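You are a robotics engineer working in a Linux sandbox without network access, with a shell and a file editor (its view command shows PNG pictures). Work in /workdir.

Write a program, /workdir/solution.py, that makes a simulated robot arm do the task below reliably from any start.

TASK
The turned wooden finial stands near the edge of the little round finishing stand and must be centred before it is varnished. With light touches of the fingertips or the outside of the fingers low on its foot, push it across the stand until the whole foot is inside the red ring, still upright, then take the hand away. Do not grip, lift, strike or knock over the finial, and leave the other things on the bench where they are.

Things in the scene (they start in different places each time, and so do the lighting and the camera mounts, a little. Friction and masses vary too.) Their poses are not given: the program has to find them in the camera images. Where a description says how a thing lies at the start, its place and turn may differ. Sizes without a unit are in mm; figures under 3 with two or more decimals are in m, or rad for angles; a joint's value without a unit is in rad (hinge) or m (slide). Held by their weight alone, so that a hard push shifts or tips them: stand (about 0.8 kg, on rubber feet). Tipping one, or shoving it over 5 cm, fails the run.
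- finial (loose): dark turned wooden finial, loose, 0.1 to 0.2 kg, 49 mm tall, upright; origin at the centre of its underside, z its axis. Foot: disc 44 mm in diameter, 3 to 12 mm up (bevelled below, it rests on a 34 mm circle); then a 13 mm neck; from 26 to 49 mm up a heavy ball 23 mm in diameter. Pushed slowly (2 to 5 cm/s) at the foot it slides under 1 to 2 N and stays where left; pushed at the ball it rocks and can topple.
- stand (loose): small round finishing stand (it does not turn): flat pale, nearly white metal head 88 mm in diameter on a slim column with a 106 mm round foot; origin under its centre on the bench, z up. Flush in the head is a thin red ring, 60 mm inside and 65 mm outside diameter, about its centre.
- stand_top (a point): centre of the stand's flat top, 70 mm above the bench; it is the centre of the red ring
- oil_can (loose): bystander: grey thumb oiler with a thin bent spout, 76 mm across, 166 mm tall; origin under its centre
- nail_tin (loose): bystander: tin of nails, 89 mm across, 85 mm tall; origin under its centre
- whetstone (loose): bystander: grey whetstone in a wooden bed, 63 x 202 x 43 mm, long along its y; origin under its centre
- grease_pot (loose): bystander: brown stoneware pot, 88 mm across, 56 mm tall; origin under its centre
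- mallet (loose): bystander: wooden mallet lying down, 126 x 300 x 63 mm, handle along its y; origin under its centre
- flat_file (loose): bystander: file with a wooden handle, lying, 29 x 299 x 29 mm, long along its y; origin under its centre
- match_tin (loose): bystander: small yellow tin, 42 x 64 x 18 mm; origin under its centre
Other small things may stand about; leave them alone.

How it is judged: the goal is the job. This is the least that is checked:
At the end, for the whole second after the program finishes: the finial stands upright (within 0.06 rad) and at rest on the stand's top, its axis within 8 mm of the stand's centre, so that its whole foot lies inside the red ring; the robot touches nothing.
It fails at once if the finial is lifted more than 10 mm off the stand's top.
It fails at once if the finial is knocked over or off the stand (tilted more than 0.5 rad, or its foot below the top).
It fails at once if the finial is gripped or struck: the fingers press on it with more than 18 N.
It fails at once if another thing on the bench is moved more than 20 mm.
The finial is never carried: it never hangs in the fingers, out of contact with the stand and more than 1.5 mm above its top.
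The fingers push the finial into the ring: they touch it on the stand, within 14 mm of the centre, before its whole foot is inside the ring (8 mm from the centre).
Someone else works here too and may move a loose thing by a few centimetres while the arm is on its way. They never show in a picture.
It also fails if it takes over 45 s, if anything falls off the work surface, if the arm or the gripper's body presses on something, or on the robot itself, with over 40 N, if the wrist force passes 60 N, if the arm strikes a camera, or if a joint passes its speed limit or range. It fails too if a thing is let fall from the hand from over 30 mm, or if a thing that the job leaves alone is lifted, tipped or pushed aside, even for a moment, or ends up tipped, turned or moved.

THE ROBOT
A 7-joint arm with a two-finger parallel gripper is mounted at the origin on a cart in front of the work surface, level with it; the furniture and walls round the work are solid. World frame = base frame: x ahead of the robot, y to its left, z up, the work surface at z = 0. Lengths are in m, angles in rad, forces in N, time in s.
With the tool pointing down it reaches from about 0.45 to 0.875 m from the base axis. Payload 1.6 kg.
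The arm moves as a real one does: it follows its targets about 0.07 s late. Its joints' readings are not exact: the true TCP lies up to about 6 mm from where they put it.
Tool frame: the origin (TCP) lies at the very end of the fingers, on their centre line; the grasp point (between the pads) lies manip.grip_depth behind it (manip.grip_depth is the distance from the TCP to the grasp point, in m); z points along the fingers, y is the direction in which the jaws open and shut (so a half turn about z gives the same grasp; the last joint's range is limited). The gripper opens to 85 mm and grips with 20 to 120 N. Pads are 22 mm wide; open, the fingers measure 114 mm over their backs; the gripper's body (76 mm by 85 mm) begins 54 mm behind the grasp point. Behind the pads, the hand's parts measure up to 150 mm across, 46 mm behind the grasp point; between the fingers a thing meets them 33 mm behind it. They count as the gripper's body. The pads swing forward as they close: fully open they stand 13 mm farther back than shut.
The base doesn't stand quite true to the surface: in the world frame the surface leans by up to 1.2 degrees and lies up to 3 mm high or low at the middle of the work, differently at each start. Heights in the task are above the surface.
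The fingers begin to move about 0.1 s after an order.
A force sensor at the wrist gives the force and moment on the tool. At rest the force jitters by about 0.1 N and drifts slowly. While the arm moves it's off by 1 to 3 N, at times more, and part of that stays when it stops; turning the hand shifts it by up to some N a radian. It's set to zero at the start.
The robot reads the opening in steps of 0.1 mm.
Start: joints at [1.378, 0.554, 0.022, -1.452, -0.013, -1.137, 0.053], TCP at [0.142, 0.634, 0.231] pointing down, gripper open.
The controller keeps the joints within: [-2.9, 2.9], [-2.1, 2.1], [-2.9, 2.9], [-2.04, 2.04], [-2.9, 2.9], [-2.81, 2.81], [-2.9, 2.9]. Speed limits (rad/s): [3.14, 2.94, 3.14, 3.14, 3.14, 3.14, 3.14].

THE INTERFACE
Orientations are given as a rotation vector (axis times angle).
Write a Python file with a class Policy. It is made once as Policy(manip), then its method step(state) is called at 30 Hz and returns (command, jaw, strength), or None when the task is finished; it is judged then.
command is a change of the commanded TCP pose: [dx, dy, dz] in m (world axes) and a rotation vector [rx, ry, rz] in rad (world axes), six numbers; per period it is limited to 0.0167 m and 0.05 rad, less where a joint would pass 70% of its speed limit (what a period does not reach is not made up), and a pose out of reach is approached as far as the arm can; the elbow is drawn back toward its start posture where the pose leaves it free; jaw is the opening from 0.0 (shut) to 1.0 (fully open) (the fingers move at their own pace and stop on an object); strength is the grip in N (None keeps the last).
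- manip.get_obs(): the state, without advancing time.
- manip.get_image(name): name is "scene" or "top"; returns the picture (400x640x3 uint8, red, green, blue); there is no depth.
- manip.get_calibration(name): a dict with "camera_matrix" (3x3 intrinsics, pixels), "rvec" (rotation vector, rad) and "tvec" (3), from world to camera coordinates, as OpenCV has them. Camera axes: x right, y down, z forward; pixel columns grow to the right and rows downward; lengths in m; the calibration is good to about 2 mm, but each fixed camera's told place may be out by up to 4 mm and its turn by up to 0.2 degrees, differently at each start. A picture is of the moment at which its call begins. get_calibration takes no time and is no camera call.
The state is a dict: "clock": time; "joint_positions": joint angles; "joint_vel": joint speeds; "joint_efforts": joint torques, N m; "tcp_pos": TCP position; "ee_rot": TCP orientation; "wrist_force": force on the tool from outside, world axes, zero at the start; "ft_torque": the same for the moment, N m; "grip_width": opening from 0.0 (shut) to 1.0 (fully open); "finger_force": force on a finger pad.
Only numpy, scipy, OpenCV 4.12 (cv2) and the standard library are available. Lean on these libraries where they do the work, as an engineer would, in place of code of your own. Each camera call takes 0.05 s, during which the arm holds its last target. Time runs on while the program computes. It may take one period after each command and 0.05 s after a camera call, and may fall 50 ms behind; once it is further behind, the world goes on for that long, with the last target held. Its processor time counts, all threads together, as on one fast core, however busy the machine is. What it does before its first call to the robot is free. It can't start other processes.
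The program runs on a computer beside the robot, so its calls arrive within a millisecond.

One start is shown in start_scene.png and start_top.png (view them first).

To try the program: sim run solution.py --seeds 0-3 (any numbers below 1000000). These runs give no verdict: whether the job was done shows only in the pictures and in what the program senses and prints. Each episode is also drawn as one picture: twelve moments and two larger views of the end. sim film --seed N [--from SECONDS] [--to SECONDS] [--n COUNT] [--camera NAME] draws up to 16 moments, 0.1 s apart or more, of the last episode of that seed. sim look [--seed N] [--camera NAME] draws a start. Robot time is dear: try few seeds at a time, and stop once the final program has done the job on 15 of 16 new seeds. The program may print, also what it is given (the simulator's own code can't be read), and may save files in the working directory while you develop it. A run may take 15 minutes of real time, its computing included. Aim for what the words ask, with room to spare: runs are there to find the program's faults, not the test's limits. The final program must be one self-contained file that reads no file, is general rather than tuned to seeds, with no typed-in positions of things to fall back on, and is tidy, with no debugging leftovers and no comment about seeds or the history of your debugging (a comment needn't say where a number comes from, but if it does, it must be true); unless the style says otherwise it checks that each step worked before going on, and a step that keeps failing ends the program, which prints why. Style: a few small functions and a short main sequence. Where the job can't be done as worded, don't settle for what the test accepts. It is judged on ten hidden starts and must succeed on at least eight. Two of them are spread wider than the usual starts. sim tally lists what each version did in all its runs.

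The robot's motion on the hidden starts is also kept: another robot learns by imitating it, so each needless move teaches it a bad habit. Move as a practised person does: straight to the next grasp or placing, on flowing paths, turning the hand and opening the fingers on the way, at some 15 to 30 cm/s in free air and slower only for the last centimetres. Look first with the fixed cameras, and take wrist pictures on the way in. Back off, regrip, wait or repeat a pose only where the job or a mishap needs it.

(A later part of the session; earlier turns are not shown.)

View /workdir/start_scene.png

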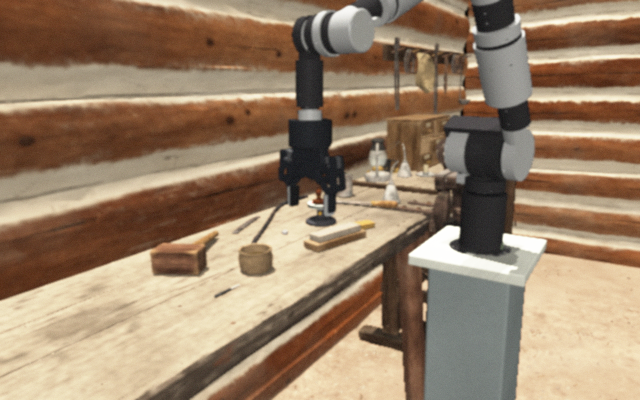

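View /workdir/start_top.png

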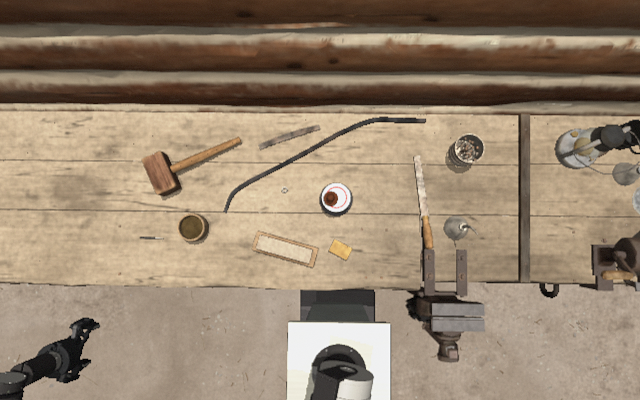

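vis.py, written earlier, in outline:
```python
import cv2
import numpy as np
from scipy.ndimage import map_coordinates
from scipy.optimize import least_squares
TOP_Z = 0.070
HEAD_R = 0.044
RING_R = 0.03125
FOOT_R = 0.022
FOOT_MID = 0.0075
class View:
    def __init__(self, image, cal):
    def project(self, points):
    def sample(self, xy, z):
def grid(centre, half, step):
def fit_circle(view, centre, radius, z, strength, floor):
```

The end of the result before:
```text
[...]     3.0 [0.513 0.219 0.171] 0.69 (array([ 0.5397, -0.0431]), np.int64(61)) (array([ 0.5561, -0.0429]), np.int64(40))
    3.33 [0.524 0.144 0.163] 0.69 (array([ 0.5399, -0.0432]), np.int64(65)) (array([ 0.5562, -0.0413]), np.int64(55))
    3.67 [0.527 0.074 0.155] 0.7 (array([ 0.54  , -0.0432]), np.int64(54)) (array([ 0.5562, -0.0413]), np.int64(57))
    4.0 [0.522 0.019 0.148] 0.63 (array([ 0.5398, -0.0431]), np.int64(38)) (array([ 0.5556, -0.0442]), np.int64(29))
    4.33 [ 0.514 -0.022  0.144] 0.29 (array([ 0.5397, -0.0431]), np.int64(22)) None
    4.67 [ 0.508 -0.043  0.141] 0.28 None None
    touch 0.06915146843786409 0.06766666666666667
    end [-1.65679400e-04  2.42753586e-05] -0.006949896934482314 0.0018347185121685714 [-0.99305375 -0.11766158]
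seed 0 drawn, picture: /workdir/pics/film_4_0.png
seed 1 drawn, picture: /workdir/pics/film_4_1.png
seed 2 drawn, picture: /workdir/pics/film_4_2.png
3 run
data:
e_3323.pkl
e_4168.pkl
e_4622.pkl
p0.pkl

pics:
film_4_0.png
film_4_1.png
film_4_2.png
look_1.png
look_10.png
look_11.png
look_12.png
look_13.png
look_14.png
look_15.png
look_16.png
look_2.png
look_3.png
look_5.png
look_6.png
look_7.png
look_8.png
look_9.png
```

View /workdir/pics/film_4_0.png

```bash
cd /workdir; cat > an.py <<'E'
from vis import *
import pickle
np.set_printoptions(precision=2,suppress=True,linewidth=200)
rows=[]
for i in (4168,3323,4622):
    log,pics=pickle.load(open(f'data/e_{i}.pkl','rb'))
    v=View(*pics[0][3:]); _,h,_,f=find_top(v); c,f=h[0],f[0]; d=(c-f)/np.linalg.norm(c-f)
    sel=[p for p in pics if p[1]=='scene'][-9:]
    row=[]
    for tag,n,st,im,cal in sel[:1]+sel[3:]+[p for p in pics if p[0]=='down2' and p[1]=='top']:
        v=View(im,cal); u=v.project(np.r_[c,0.08]).astype(int)
        z=cv2.resize(im[u[1]-40:u[1]+25,u[0]-30:u[0]+30,::-1],None,fx=8,fy=8,interpolation=cv2.INTER_CUBIC)
        for P,col in((np.r_[c,.07],(255,0,0)),(st['tcp_pos'],(0,255,0))):
            q=(v.project(P)-u+[30.5,40.5])*8; cv2.circle(z,tuple(q.astype(int).tolist()),2,col,-1)
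        row.append(z)
    rows.append(np.vstack([np.hstack(row[:4]),np.hstack(row[4:])]))
    cv2.imwrite(f'z{i}.png',rows[-1])
    print(i)
    L=[l for l in log if l[0] in('down2','push')]
    k=[l[0] for l in L].index('push')
    for t,st,p in L[k-20:]:
        F=st['wrist_force']; T=st['ft_torque']
        print(t,round(st['clock'],2),'s %.1f lag %.1f z %.1f'%((st['tcp_pos'][:2]-f)@d*1e3,(p-st['tcp_pos'])[:2]@d*1e3,st['tcp_pos'][2]*1e3),np.array([F[:2]@d,F[:2]@[-d[1],d[0]],F[2]]),np.array([T[:2]@d,T[:2]@[-d[1],d[0]],T[2]])*10)
E
python3 an.py
```

View /workdir/z4168.png

View /workdir/z4622.png

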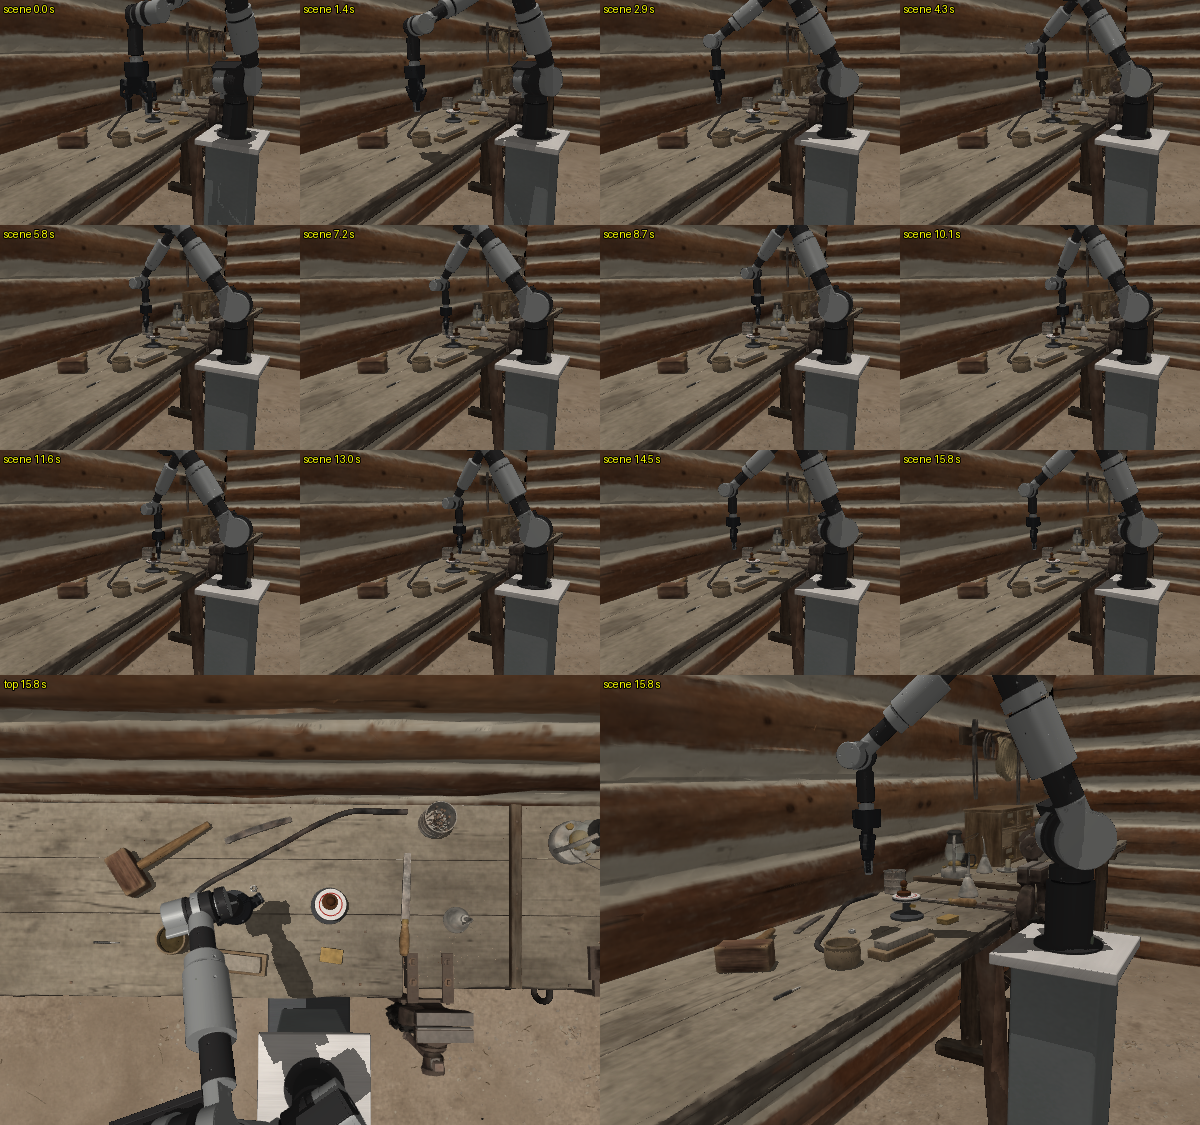

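```text
4168
down2 9.45 s -48.3 lag 0.3 z 102.0 [ 0.99 -2.45 -0.09] [-0.79 -0.15 -0.18]
down2 9.48 s -48.2 lag 0.2 z 100.9 [ 1.   -2.73  0.43] [-0.99 -0.31 -0.19]
down2 9.52 s -47.7 lag -0.3 z 99.5 [ 1.1  -2.41 -0.05] [-0.92 -0.4  -0.15]
down2 9.55 s -47.2 lag -0.8 z 97.8 [ 1.61 -2.72  0.01] [-0.83 -0.54 -0.19]
down2 9.58 s -47.1 lag -0.9 z 95.6 [ 1.56 -2.75  0.41] [-0.88 -0.46 -0.18]
down2 9.62 s -47.2 lag -0.9 z 93.2 [ 2.26 -3.28  0.63] [-0.88 -0.51 -0.23]
down2 9.7 s -48.1 lag 0.1 z 87.6 [ 1.26 -2.71 -0.77] [-0.91 -0.27 -0.17]
down2 9.73 s -48.3 lag 0.3 z 86.5 [ 1.13 -2.7  -0.47] [-0.85 -0.32 -0.24]
down2 9.77 s -48.1 lag 0.1 z 85.7 [ 1.09 -2.28  0.08] [-0.83 -0.34 -0.21]
down2 9.8 s -47.7 lag -0.3 z 84.9 [ 1.46 -2.51  0.16] [-0.91 -0.51 -0.14]
down2 9.83 s -47.5 lag -0.5 z 84.0 [ 1.52 -2.62  0.46] [-0.89 -0.55 -0.16]
down2 9.87 s -47.4 lag -0.6 z 83.0 [ 1.11 -2.56 -0.04] [-0.85 -0.47 -0.18]
down2 9.9 s -47.4 lag -0.6 z 81.9 [ 0.94 -2.09 -0.01] [-0.8  -0.39 -0.21]
down2 9.93 s -47.4 lag -0.6 z 80.7 [ 0.89 -2.1  -0.05] [-0.84 -0.39 -0.14]
down2 9.97 s -47.5 lag -0.5 z 79.5 [ 0.44 -2.15 -0.78] [-0.92 -0.4  -0.15]
down2 10.0 s -47.7 lag -0.3 z 78.4 [ 1.36 -2.35 -0.68] [-0.96 -0.28 -0.12]
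down2 10.03 s -48.0 lag -0.1 z 77.8 [ 1.44 -2.   -1.02] [-0.78 -0.28 -0.14]
down2 10.07 s -48.0 lag 0.0 z 77.6 [ 1.16 -2.39 -0.3 ] [-0.74 -0.38 -0.11]
down2 10.1 s -48.0 lag 0.0 z 77.6 [ 1.28 -2.54  0.2 ] [-0.79 -0.39 -0.17]
down2 10.13 s -48.0 lag 0.0 z 77.6 [ 1.34 -2.57 -0.13] [-0.76 -0.42 -0.19]
push 10.27 s -48.0 lag 0.6 z 77.7 [ 1.26 -2.22 -0.17] [-0.77 -0.44 -0.16]
push 10.3 s -48.0 lag 1.3 z 77.7 [ 1.19 -2.86  0.25] [-0.96 -0.44 -0.2 ]
push 10.33 s -47.8 lag 1.7 z 77.7 [ 1.17 -2.53 -0.39] [-0.69 -0.22 -0.17]
push 10.37 s -47.2 lag 1.8 z 77.9 [ 0.75 -2.79 -0.27] [-0.76 -0.27 -0.18]
push 10.4 s -46.3 lag 1.6 z 78.2 [ 1.11 -2.03  0.08] [-0.77 -0.41 -0.16]
push 10.43 s -45.5 lag 1.4 z 78.5 [ 1.56 -2.6  -0.06] [-0.83 -0.41 -0.24]
push 10.47 s -44.6 lag 1.2 z 78.7 [ 2.04 -2.31 -0.08] [-0.83 -0.49 -0.16]
push 10.5 s -43.8 lag 1.1 z 78.8 [ 1.44 -2.56  0.36] [-0.78 -0.48 -0.18]
push 10.53 s -43.2 lag 1.0 z 78.8 [ 1.39 -2.68  0.03] [-0.82 -0.38 -0.2 ]
push 10.57 s -42.5 lag 1.1 z 78.8 [ 0.99 -2.79  0.01] [-0.85 -0.41 -0.21]
push 10.6 s -41.9 lag 1.1 z 78.7 [ 1.5  -2.94  0.3 ] [-0.86 -0.36 -0.18]
push 10.63 s -41.2 lag 1.1 z 78.6 [ 1.32 -3.4   0.2 ] [-0.87 -0.42 -0.18]
push 10.67 s -40.5 lag 1.0 z 78.5 [ 1.56 -3.21  0.56] [-0.88 -0.41 -0.19]
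push 10.7 s -39.8 lag 1.0 z 78.4 [ 1.74 -3.09  0.48] [-0.7  -0.51 -0.19]
push 10.73 s -39.1 lag 1.0 z 78.3 [ 0.71 -2.92  0.15] [-0.78  0.31 -0.15]
push 10.77 s -38.5 lag 1.0 z 78.3 [ 0.16 -2.35  0.82] [-0.7   0.48 -0.18]
push 10.8 s -37.9 lag 1.0 z 78.2 [ 0.01 -2.67  0.69] [-0.69  0.62 -0.21]
push 10.83 s -37.2 lag 1.0 z 78.2 [ 0.28 -2.66  0.56] [-0.69  0.59 -0.17]
push 10.87 s -36.5 lag 1.0 z 78.2 [ 0.19 -2.55  0.61] [-0.69  0.56 -0.17]
push 10.9 s -35.8 lag 0.9 z 78.2 [ 0.95 -2.77  0.61] [-0.73  0.51 -0.15]
push 10.93 s -35.2 lag 0.9 z 78.2 [ 0.62 -2.94  0.01] [-0.7   0.57 -0.15]
push 10.97 s -34.5 lag 0.9 z 78.2 [ 0.93 -2.41  0.28] [-0.75  0.51 -0.24]
push 11.0 s -33.8 lag 0.8 z 78.2 [ 1.   -2.73 -0.12] [-0.8   0.58 -0.21]
push 11.03 s -33.1 lag 0.8 z 78.2 [ 0.6  -2.93  0.55] [-0.72  0.55 -0.2 ]
push 11.07 s -32.4 lag 0.8 z 78.2 [ 0.93 -2.59  0.16] [-0.76  0.6  -0.19]
push 11.1 s -31.8 lag 0.8 z 78.2 [ 0.29 -3.11  0.18] [-0.83  0.53 -0.15]
push 11.13 s -31.1 lag 0.8 z 78.2 [ 0.19 -2.92  0.45] [-0.79  0.7  -0.11]
push 11.17 s -30.5 lag 0.8 z 78.2 [ 0.   -2.04  0.16] [-0.79  0.67 -0.11]
push 11.2 s -29.8 lag 0.8 z 78.2 [ 0.4  -2.03  0.02] [-0.78  0.61 -0.14]
push 11.23 s -29.1 lag 0.8 z 78.2 [ 0.66 -2.04  0.32] [-0.75  0.64 -0.13]
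push 11.27 s -28.5 lag 0.8 z 78.2 [ 0.21 -2.37  0.59] [-0.77  0.69 -0.16]
push 11.3 s -27.8 lag 0.8 z 78.2 [-0.01 -2.64  0.68] [-0.75  0.73 -0.14]
push 11.33 s -27.2 lag 0.8 z 78.2 [ 0.01 -2.43  0.26] [-0.8   0.73 -0.13]
push 11.37 s -26.5 lag 0.8 z 78.2 [ 0.08 -2.47  0.44] [-0.8   0.73 -0.16]
push 11.4 s -25.8 lag 0.8 z 78.2 [ 0.38 -2.67  0.49] [-0.79  0.63 -0.19]
push 11.43 s -25.2 lag 0.8 z 78.2 [ 0.73 -2.62 -0.09] [-0.82  0.64 -0.13]
push 11.47 s -24.5 lag 0.8 z 78.2 [ 0.4  -2.59 -0.22] [-0.91  0.58 -0.19]
push 11.5 s -23.9 lag 0.8 z 78.2 [ 0.51 -2.49 -0.47] [-0.83  0.65 -0.2 ]
push 11.53 s -23.2 lag 0.8 z 78.2 [ 0.38 -2.64  0.64] [-0.79  0.63 -0.23]
push 11.57 s -22.6 lag 0.8 z 78.2 [ 0.65 -2.28  0.43] [-0.82  0.55 -0.17]
push 11.6 s -21.9 lag 0.8 z 78.2 [ 0.44 -2.39  0.56] [-0.76  0.52 -0.22]
push 11.63 s -21.2 lag 0.8 z 78.2 [ 0.29 -2.73  1.29] [-0.85  0.63 -0.2 ]
push 11.67 s -20.6 lag 0.8 z 78.2 [ 0.3  -2.89  0.84] [-0.9   0.61 -0.17]
push 11.7 s -19.9 lag 0.8 z 78.2 [ 0.39 -2.84  0.6 ] [-0.9   0.53 -0.24]
push 11.73 s -19.3 lag 0.8 z 78.2 [ 1.11 -3.31  0.64] [-0.93  0.58 -0.13]
push 11.77 s -18.6 lag 0.8 z 78.2 [ 0.38 -2.99  0.54] [-0.89  0.62 -0.14]
push 11.8 s -18.0 lag 0.8 z 78.2 [ 0.9  -2.64  0.72] [-0.9   0.55 -0.24]
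push 11.83 s -17.3 lag 0.8 z 78.2 [ 0.46 -2.73  0.31] [-0.96  0.52 -0.16]
push 11.87 s -16.7 lag 0.8 z 78.2 [ 0.07 -2.63  0.42] [-0.87  0.59 -0.19]
push 11.9 s -16.0 lag 0.8 z 78.2 [ 1.05 -3.13  0.35] [-0.99  0.44 -0.26]
push 11.93 s -15.3 lag 0.8 z 78.2 [ 1.32 -3.3   0.56] [-0.81  0.53 -0.29]
push 11.97 s -14.7 lag 0.8 z 78.2 [ 0.92 -2.72  0.17] [-0.89  0.54 -0.21]
push 12.0 s -14.0 lag 0.8 z 78.2 [ 0.74 -3.04  0.16] [-0.9   0.59 -0.22]
push 12.03 s -13.4 lag 0.8 z 78.2 [ 0.4  -3.14  0.03] [-1.03  0.56 -0.17]
push 12.07 s -12.7 lag 0.8 z 78.2 [ 0.84 -3.05  0.26] [-0.9   0.62 -0.24]
push 12.1 s -12.1 lag 0.1 z 78.2 [ 0.71 -2.73  0.17] [-0.84  0.41 -0.24]
push 12.13 s -11.6 lag -0.4 z 78.2 [ 1.   -2.7   0.11] [-0.86  0.23 -0.28]
push 12.17 s -11.4 lag -0.6 z 78.1 [ 0.94 -2.72  0.2 ] [-1.04  0.36 -0.14]
push 12.2 s -11.4 lag -0.6 z 78.1 [ 1.12 -2.75  0.08] [-1.04  0.02 -0.21]
push 12.23 s -11.4 lag -0.6 z 78.1 [ 1.13 -2.56  0.02] [-1.04  0.04 -0.18]
push 12.27 s -11.4 lag -0.6 z 78.1 [ 0.74 -2.96 -0.01] [-1.1   0.11 -0.15]
push 12.3 s -11.4 lag -0.6 z 78.1 [ 0.98 -2.52 -0.17] [-1.    0.08 -0.17]
push 12.33 s -11.4 lag -0.6 z 78.1 [ 1.28 -2.64  0.17] [-1.03 -0.02 -0.21]
push 12.37 s -11.4 lag -0.6 z 78.1 [ 1.22 -2.79 -0.01] [-1.07 -0.06 -0.17]
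push 12.4 s -11.4 lag -0.6 z 78.1 [ 1.02 -2.59  0.12] [-1.12  0.03 -0.25]
3323
down2 9.88 s -48.5 lag 0.5 z 99.4 [-3.91 -0.78 -0.3 ] [-0.14  0.46 -0.32]
down2 9.92 s -48.4 lag 0.4 z 98.2 [-4.32 -0.67  0.09] [-0.06  0.37 -0.32]
down2 9.95 s -48.0 lag -0.1 z 96.9 [-3.76 -0.61 -0.03] [-0.01  0.21 -0.33]
down2 9.98 s -47.7 lag -0.4 z 95.1 [-3.64  0.02 -0.05] [ 0.05  0.16 -0.34]
down2 10.02 s -47.6 lag -0.5 z 92.8 [-3.8   0.13 -0.01] [ 0.01  0.11 -0.24]
down2 10.05 s -47.7 lag -0.4 z 90.3 [-2.75  0.42  1.26] [-0.05  0.18 -0.22]
down2 10.13 s -48.5 lag 0.4 z 84.7 [-3.46 -0.55 -0.19] [-0.08  0.33 -0.2 ]
down2 10.17 s -48.6 lag 0.6 z 83.7 [-3.93 -0.39  0.71] [-0.07  0.34 -0.19]
down2 10.2 s -48.4 lag 0.4 z 82.9 [-3.34 -0.22  0.73] [ 0.03  0.16 -0.25]
down2 10.23 s -48.1 lag 0.1 z 82.1 [-3.42 -0.6   0.8 ] [ 0.03  0.27 -0.24]
down2 10.27 s -47.9 lag -0.1 z 81.2 [-3.   -0.6   0.59] [-0.05  0.11 -0.28]
down2 10.3 s -47.9 lag -0.2 z 80.2 [-2.71 -0.57  0.22] [-0.03  0.28 -0.16]
down2 10.33 s -47.9 lag -0.2 z 79.0 [-3.18 -0.61  0.01] [ 0.02  0.2  -0.19]
down2 10.37 s -47.9 lag -0.2 z 77.8 [-3.44 -0.64  0.42] [ 0.05  0.22 -0.18]
down2 10.4 s -47.9 lag -0.1 z 76.5 [-3.34 -0.23 -0.21] [-0.03  0.15 -0.29]
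down2 10.43 s -48.1 lag 0.1 z 75.5 [-3.64 -0.32  0.51] [-0.02  0.16 -0.14]
down2 10.47 s -48.3 lag 0.3 z 74.9 [-3.58 -0.37 -0.15] [-0.06  0.26 -0.26]
down2 10.5 s -48.4 lag 0.4 z 74.7 [-3.66 -0.23  0.09] [-0.09  0.2  -0.19]
down2 10.53 s -48.4 lag 0.3 z 74.7 [-3.38 -0.11  0.16] [ 0.04  0.08 -0.15]
down2 10.57 s -48.4 lag 0.3 z 74.7 [-3.74 -0.15  0.15] [-0.    0.18 -0.17]
push 10.7 s -48.4 lag 1.0 z 74.7 [-3.59 -0.1   0.43] [ 0.03  0.21 -0.17]
push 10.73 s -48.3 lag 1.6 z 74.7 [-3.72 -0.03  0.15] [ 0.12  0.2  -0.12]
push 10.77 s -48.0 lag 1.9 z 74.8 [-4.12 -0.38 -0.19] [-0.17  0.46 -0.23]
push 10.8 s -47.3 lag 1.9 z 75.0 [-4.33 -0.11  0.  ] [-0.07  0.21 -0.2 ]
push 10.83 s -46.4 lag 1.7 z 75.4 [-4.31  0.05  0.14] [-0.02  0.18 -0.18]
push 10.87 s -45.6 lag 1.5 z 75.6 [-4.31 -0.35  0.2 ] [-0.02  0.17 -0.24]
push 10.9 s -44.7 lag 1.3 z 75.7 [-3.57 -0.07  0.54] [-0.01  0.21 -0.26]
push 10.93 s -44.0 lag 1.2 z 75.8 [-3.73 -0.38  0.19] [-0.03  0.26 -0.29]
push 10.97 s -43.3 lag 1.2 z 75.7 [-3.84 -0.24  0.44] [ 0.01  0.2  -0.2 ]
push 11.0 s -42.7 lag 1.3 z 75.7 [-3.57 -0.84  0.01] [-0.01  0.25 -0.19]
push 11.03 s -42.1 lag 1.3 z 75.6 [-3.91 -0.45  0.34] [-0.04  0.29 -0.19]
push 11.07 s -41.4 lag 1.3 z 75.5 [-4.24 -0.36  0.21] [ 0.04  0.32 -0.24]
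push 11.1 s -40.8 lag 1.3 z 75.4 [-3.98 -0.49  0.11] [-0.03  0.3  -0.19]
push 11.13 s -40.1 lag 1.3 z 75.4 [-3.92 -0.32 -0.16] [-0.09  0.25 -0.23]
push 11.17 s -39.4 lag 1.3 z 75.3 [-3.5  -0.68 -0.06] [ 0.02  0.15 -0.27]
push 11.2 s -38.7 lag 1.3 z 75.3 [-3.86 -0.48  0.26] [-0.08  0.17 -0.27]
push 11.23 s -38.1 lag 1.2 z 75.3 [-3.96 -0.62  0.18] [-0.1   0.23 -0.31]
push 11.27 s -37.4 lag 1.2 z 75.3 [-3.66 -0.58 -0.21] [-0.06  0.26 -0.31]
push 11.3 s -36.7 lag 1.2 z 75.3 [-4.13 -0.47 -0.13] [-0.01  0.24 -0.28]
push 11.33 s -36.1 lag 1.2 z 75.3 [-4.09 -0.06  0.07] [ 0.    0.26 -0.25]
push 11.37 s -35.4 lag 1.2 z 75.3 [-3.49 -0.13  0.28] [ 0.    0.29 -0.28]
push 11.4 s -34.7 lag 1.2 z 75.3 [-3.41 -0.39 -0.26] [-0.01  0.22 -0.25]
push 11.43 s -34.0 lag 1.2 z 75.3 [-4.05 -0.9  -0.32] [ 0.01  0.32 -0.23]
push 11.47 s -33.4 lag 1.2 z 75.3 [-3.21 -0.42 -0.26] [-0.07  0.18 -0.26]
push 11.5 s -32.7 lag 1.2 z 75.3 [-3.67 -0.63 -0.14] [-0.09  0.21 -0.2 ]
push 11.53 s -32.1 lag 1.2 z 75.3 [-3.36 -0.95  0.02] [-0.05  0.2  -0.31]
push 11.57 s -31.4 lag 1.2 z 75.3 [-3.78 -0.63 -0.4 ] [-0.02  0.28 -0.18]
push 11.6 s -30.7 lag 1.2 z 75.3 [-4.25 -0.41 -0.07] [ 0.05  0.26 -0.24]
push 11.63 s -30.1 lag 1.2 z 75.3 [-4.12 -0.72 -0.01] [-0.05  0.29 -0.25]
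push 11.67 s -29.4 lag 1.2 z 75.3 [-3.86 -1.24 -0.45] [-0.02  0.3  -0.26]
push 11.7 s -28.8 lag 1.2 z 75.3 [-4.22 -0.87 -0.53] [-0.03  0.55 -0.27]
push 11.73 s -28.2 lag 1.3 z 75.3 [-3.86 -0.71 -0.33] [-0.01  0.73 -0.22]
push 11.77 s -27.5 lag 1.3 z 75.3 [-3.97 -0.36  0.01] [ 0.07  0.77 -0.25]
push 11.8 s -26.9 lag 1.3 z 75.3 [-4.15 -0.41 -0.16] [ 0.04  0.69 -0.3 ]
push 11.83 s -26.2 lag 1.2 z 75.3 [-4.08 -0.74  0.41] [-0.01  0.66 -0.34]
push 11.87 s -25.5 lag 1.2 z 75.3 [-4.31 -0.77  0.14] [-0.02  0.72 -0.29]
push 11.9 s -24.8 lag 1.2 z 75.3 [-4.21 -0.32  0.37] [ 0.07  0.65 -0.23]
push 11.93 s -24.2 lag 1.2 z 75.3 [-3.6  -0.65  0.16] [ 0.01  0.64 -0.28]
push 11.97 s -23.5 lag 1.2 z 75.3 [-3.3  -0.85 -0.08] [ 0.02  0.63 -0.22]
push 12.0 s -22.8 lag 1.2 z 75.3 [-3.19 -0.88 -0.59] [-0.01  0.64 -0.27]
push 12.03 s -22.2 lag 1.2 z 75.3 [-3.35 -0.55 -0.07] [ 0.    0.6  -0.27]
push 12.07 s -21.5 lag 1.2 z 75.3 [-3.66 -0.58 -0.36] [ 0.03  0.61 -0.29]
push 12.1 s -20.9 lag 1.2 z 75.3 [-3.65  0.   -0.76] [ 0.    0.61 -0.32]
push 12.13 s -20.2 lag 1.2 z 75.3 [-4.03 -0.49 -0.44] [ 0.01  0.66 -0.29]
push 12.17 s -19.5 lag 1.2 z 75.3 [-4.07 -0.27 -0.57] [ 0.04  0.62 -0.24]
push 12.2 s -18.9 lag 1.2 z 75.3 [-4.14 -0.08 -0.22] [ 0.03  0.65 -0.26]
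push 12.23 s -18.2 lag 1.2 z 75.3 [-4.53 -0.1  -0.01] [ 0.06  0.62 -0.33]
push 12.27 s -17.5 lag 1.2 z 75.3 [-4.15 -0.13 -0.49] [ 0.08  0.65 -0.27]
push 12.3 s -16.9 lag 1.2 z 75.3 [-3.93 -0.18  0.35] [ 0.02  0.6  -0.29]
push 12.33 s -16.2 lag 0.5 z 75.3 [-3.36 -0.78 -0.03] [-0.03  0.48 -0.35]
push 12.37 s -15.7 lag -0.0 z 75.3 [-3.8  -0.69 -0.24] [ 0.04  0.35 -0.29]
push 12.4 s -15.5 lag -0.2 z 75.2 [-3.68 -0.74  0.19] [ 0.05  0.46 -0.29]
push 12.43 s -15.5 lag -0.2 z 75.2 [-4.   -0.83  0.14] [ 0.12  0.5  -0.24]
push 12.47 s -15.5 lag -0.2 z 75.2 [-3.95 -0.42  0.37] [ 0.1   0.44 -0.29]
push 12.5 s -15.5 lag -0.2 z 75.2 [-4.   -0.35  0.24] [ 0.06  0.41 -0.25]
push 12.53 s -15.5 lag -0.2 z 75.2 [-4.07 -0.62  0.08] [ 0.04  0.4  -0.28]
push 12.57 s -15.6 lag -0.2 z 75.2 [-3.9  -0.52  0.36] [ 0.06  0.37 -0.26]
push 12.6 s -15.5 lag -0.2 z 75.2 [-3.97 -0.63  0.43] [-0.06  0.3  -0.23]
push 12.63 s -15.6 lag -0.2 z 75.2 [-4.08 -0.56  0.56] [-0.01  0.33 -0.21]
4622
down2 9.92 s -47.9 lag -0.3 z 99.2 [ 1.6   1.12 -0.64] [-0.23 -0.23 -0.1 ]
down2 9.95 s -47.9 lag -0.2 z 98.0 [ 1.27  0.68 -0.01] [-0.08 -0.1  -0.1 ]
down2 9.98 s -48.4 lag 0.2 z 96.6 [1.18 0.74 0.84] [-0.02  0.08 -0.08]
down2 10.02 s -48.7 lag 0.5 z 94.8 [1.34 0.1  1.19] [ 0.08  0.19 -0.22]
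down2 10.05 s -48.8 lag 0.6 z 92.5 [0.67 0.53 1.24] [-0.    0.1  -0.13]
down2 10.08 s -48.8 lag 0.6 z 90.0 [0.98 0.74 0.28] [-0.1  -0.   -0.16]
down2 10.17 s -47.9 lag -0.2 z 84.4 [ 0.97  0.7  -0.37] [-0.14 -0.13 -0.13]
down2 10.2 s -47.8 lag -0.4 z 83.3 [ 1.5   0.91 -0.05] [-0.13 -0.13 -0.1 ]
down2 10.23 s -48.0 lag -0.2 z 82.5 [1.43 1.09 0.24] [-0.04  0.09 -0.12]
down2 10.27 s -48.3 lag 0.1 z 81.7 [0.78 1.24 0.09] [-0.02  0.06 -0.17]
down2 10.3 s -48.4 lag 0.3 z 80.9 [ 0.47  1.01 -0.26] [-0.01  0.07 -0.09]
down2 10.33 s -48.5 lag 0.4 z 79.8 [ 0.64  0.75 -0.07] [ 0.04  0.04 -0.08]
down2 10.37 s -48.6 lag 0.4 z 78.7 [1.1  0.92 0.27] [-0.09  0.06 -0.14]
down2 10.4 s -48.6 lag 0.4 z 77.5 [1.43 0.5  0.01] [-0.1   0.01 -0.12]
down2 10.43 s -48.5 lag 0.4 z 76.2 [1.   0.73 0.28] [-0.04  0.11 -0.1 ]
down2 10.47 s -48.3 lag 0.2 z 75.2 [ 1.28  0.53 -0.46] [-0.13  0.12 -0.14]
down2 10.5 s -48.1 lag -0.1 z 74.6 [ 1.32  0.53 -0.28] [-0.15 -0.04 -0.22]
down2 10.53 s -48.0 lag -0.1 z 74.3 [ 1.29  0.54 -0.07] [-0.13 -0.06 -0.22]
down2 10.57 s -48.0 lag -0.1 z 74.2 [ 1.09  0.61 -0.28] [-0.11  0.05 -0.17]
down2 10.6 s -48.1 lag -0.1 z 74.1 [ 1.24  0.62 -0.02] [-0.06  0.09 -0.21]
push 10.73 s -48.1 lag 0.6 z 74.2 [0.88 0.38 0.  ] [-0.17  0.19 -0.12]
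push 10.77 s -48.0 lag 1.2 z 74.3 [0.51 0.76 0.01] [-0.07  0.31 -0.1 ]
push 10.8 s -47.6 lag 1.4 z 74.3 [0.87 0.8  0.33] [-0.02  0.18 -0.08]
push 10.83 s -46.8 lag 1.3 z 74.3 [1.2  1.23 0.11] [-0.07  0.08 -0.16]
push 10.87 s -46.0 lag 1.2 z 74.4 [ 1.17  0.88 -0.14] [-0.04  0.02 -0.16]
push 10.9 s -45.3 lag 1.1 z 74.5 [0.84 0.77 0.48] [-0.15 -0.01 -0.07]
push 10.93 s -44.7 lag 1.2 z 74.7 [ 1.01  0.82 -0.03] [-0.16  0.01 -0.12]
push 10.97 s -44.1 lag 1.2 z 74.8 [ 0.86  0.37 -0.1 ] [-0.13  0.02 -0.05]
push 11.0 s -43.5 lag 1.3 z 75.0 [ 0.71  0.78 -0.1 ] [-0.12  0.1  -0.13]
push 11.03 s -42.8 lag 1.3 z 75.1 [0.82 0.96 0.02] [-0.13  0.03 -0.14]
push 11.07 s -42.2 lag 1.3 z 75.1 [1.25 0.82 0.33] [-0.05  0.05 -0.08]
push 11.1 s -41.5 lag 1.3 z 75.1 [1.2 0.4 0.1] [-0.07  0.   -0.09]
push 11.13 s -40.9 lag 1.3 z 75.1 [0.85 0.4  0.01] [-0.06  0.01 -0.05]
push 11.17 s -40.2 lag 1.3 z 75.1 [1.05 0.22 0.07] [-0.1   0.07 -0.09]
push 11.2 s -39.5 lag 1.3 z 75.1 [0.7  0.24 0.5 ] [-0.06 -0.   -0.09]
push 11.23 s -38.8 lag 1.3 z 75.0 [1.11 0.51 0.11] [ 0.01  0.02 -0.15]
push 11.27 s -38.2 lag 1.3 z 75.0 [0.77 0.48 0.01] [-0.    0.01 -0.14]
push 11.3 s -37.5 lag 1.3 z 75.0 [1.05 0.34 0.41] [ 0.07 -0.02 -0.12]
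push 11.33 s -36.8 lag 1.3 z 75.0 [ 1.39  0.68 -0.32] [-0.09  0.03 -0.07]
push 11.37 s -36.2 lag 1.3 z 75.0 [ 0.99  1.05 -0.05] [-0.03  0.   -0.13]
push 11.4 s -35.5 lag 1.3 z 75.0 [0.85 0.82 0.31] [-0.06 -0.02 -0.15]
push 11.43 s -34.8 lag 1.3 z 75.0 [0.71 0.07 0.27] [-0.1   0.04 -0.1 ]
push 11.47 s -34.2 lag 1.3 z 75.0 [ 0.85  0.73 -0.04] [-0.1   0.05 -0.18]
push 11.5 s -33.5 lag 1.3 z 75.0 [ 1.13  0.85 -0.17] [-0.06 -0.01 -0.06]
push 11.53 s -32.9 lag 1.3 z 75.0 [ 0.72  0.7  -0.3 ] [-0.16  0.04 -0.12]
push 11.57 s -32.2 lag 1.3 z 75.0 [ 0.98  0.75 -0.38] [-0.14  0.02 -0.12]
push 11.6 s -31.5 lag 1.3 z 75.0 [ 1.05  0.47 -0.23] [-0.07  0.06 -0.08]
push 11.63 s -30.9 lag 1.3 z 75.0 [ 0.96  0.2  -0.48] [-0.09  0.05 -0.14]
push 11.67 s -30.2 lag 1.3 z 75.0 [ 0.72  0.56 -0.37] [-0.18  0.   -0.1 ]
push 11.7 s -29.5 lag 1.3 z 75.0 [ 0.78  0.51 -0.1 ] [-0.11  0.04 -0.13]
push 11.73 s -28.9 lag 1.3 z 75.0 [0.61 0.42 0.03] [-0.08 -0.03 -0.07]
push 11.77 s -28.2 lag 1.3 z 75.0 [0.62 0.29 0.45] [-0.1  -0.03 -0.04]
push 11.8 s -27.5 lag 1.3 z 75.0 [0.99 0.36 0.49] [-0.02  0.01 -0.05]
push 11.83 s -26.9 lag 1.3 z 75.0 [0.53 1.01 0.41] [-0.   -0.01 -0.1 ]
push 11.87 s -26.2 lag 1.3 z 75.0 [0.34 0.76 0.1 ] [-0.09  0.05 -0.14]
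push 11.9 s -25.6 lag 1.4 z 75.0 [0.4  0.66 0.32] [-0.13  1.32 -0.07]
push 11.93 s -25.0 lag 1.5 z 75.0 [0.14 0.5  0.36] [-0.09  0.88 -0.14]
push 11.97 s -24.4 lag 1.5 z 75.0 [0.31 0.23 0.42] [-0.08  0.66 -0.02]
push 12.0 s -23.7 lag 1.5 z 75.0 [0.28 0.77 0.28] [-0.09  0.64 -0.06]
push 12.03 s -23.0 lag 1.4 z 75.0 [ 0.17  0.83 -0.1 ] [-0.1   0.59 -0.03]
push 12.07 s -22.3 lag 1.4 z 75.0 [ 0.13  0.65 -0.36] [-0.11  0.58 -0.13]
push 12.1 s -21.6 lag 1.4 z 75.0 [ 0.32  0.45 -0.48] [-0.17  0.6  -0.11]
push 12.13 s -20.9 lag 1.4 z 75.0 [ 0.21  0.38 -0.95] [-0.16  0.67 -0.07]
push 12.17 s -20.3 lag 1.4 z 75.0 [ 0.16 -0.12 -0.96] [-0.15  0.72 -0.1 ]
push 12.2 s -19.6 lag 1.4 z 75.0 [ 0.33  0.81 -0.09] [-0.16  0.62 -0.07]
push 12.23 s -18.9 lag 1.4 z 75.0 [-0.28  1.1  -0.06] [-0.11  0.59 -0.12]
push 12.27 s -18.2 lag 1.4 z 75.0 [ 0.09  1.06 -0.08] [-0.17  0.65 -0.11]
push 12.3 s -17.6 lag 0.7 z 75.0 [ 0.43  0.59 -0.09] [-0.08  0.5  -0.15]
push 12.33 s -17.0 lag 0.2 z 75.0 [ 0.43  0.65 -0.31] [-0.14  0.32 -0.06]
push 12.37 s -16.8 lag -0.0 z 75.1 [ 0.75  0.49 -0.35] [-0.15  0.36 -0.05]
push 12.4 s -16.9 lag 0.0 z 75.2 [0.58 0.62 0.2 ] [-0.11  0.08 -0.08]
push 12.43 s -17.0 lag 0.1 z 75.2 [0.86 0.86 0.23] [-0.09 -0.02 -0.05]
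push 12.47 s -17.0 lag 0.1 z 75.1 [0.77 0.98 0.  ] [-0.01 -0.   -0.11]
push 12.5 s -17.1 lag 0.2 z 75.1 [ 0.69  1.06 -0.25] [-0.1  -0.03 -0.12]
push 12.53 s -17.2 lag 0.3 z 75.1 [ 0.73  0.83 -0.16] [-0.12 -0.   -0.14]
push 12.57 s -17.2 lag 0.3 z 75.0 [ 0.46  0.83 -0.25] [-0.03  0.05 -0.03]
push 12.6 s -17.1 lag 0.2 z 74.9 [ 0.95  0.95 -0.28] [-0.06  0.03 -0.07]
```

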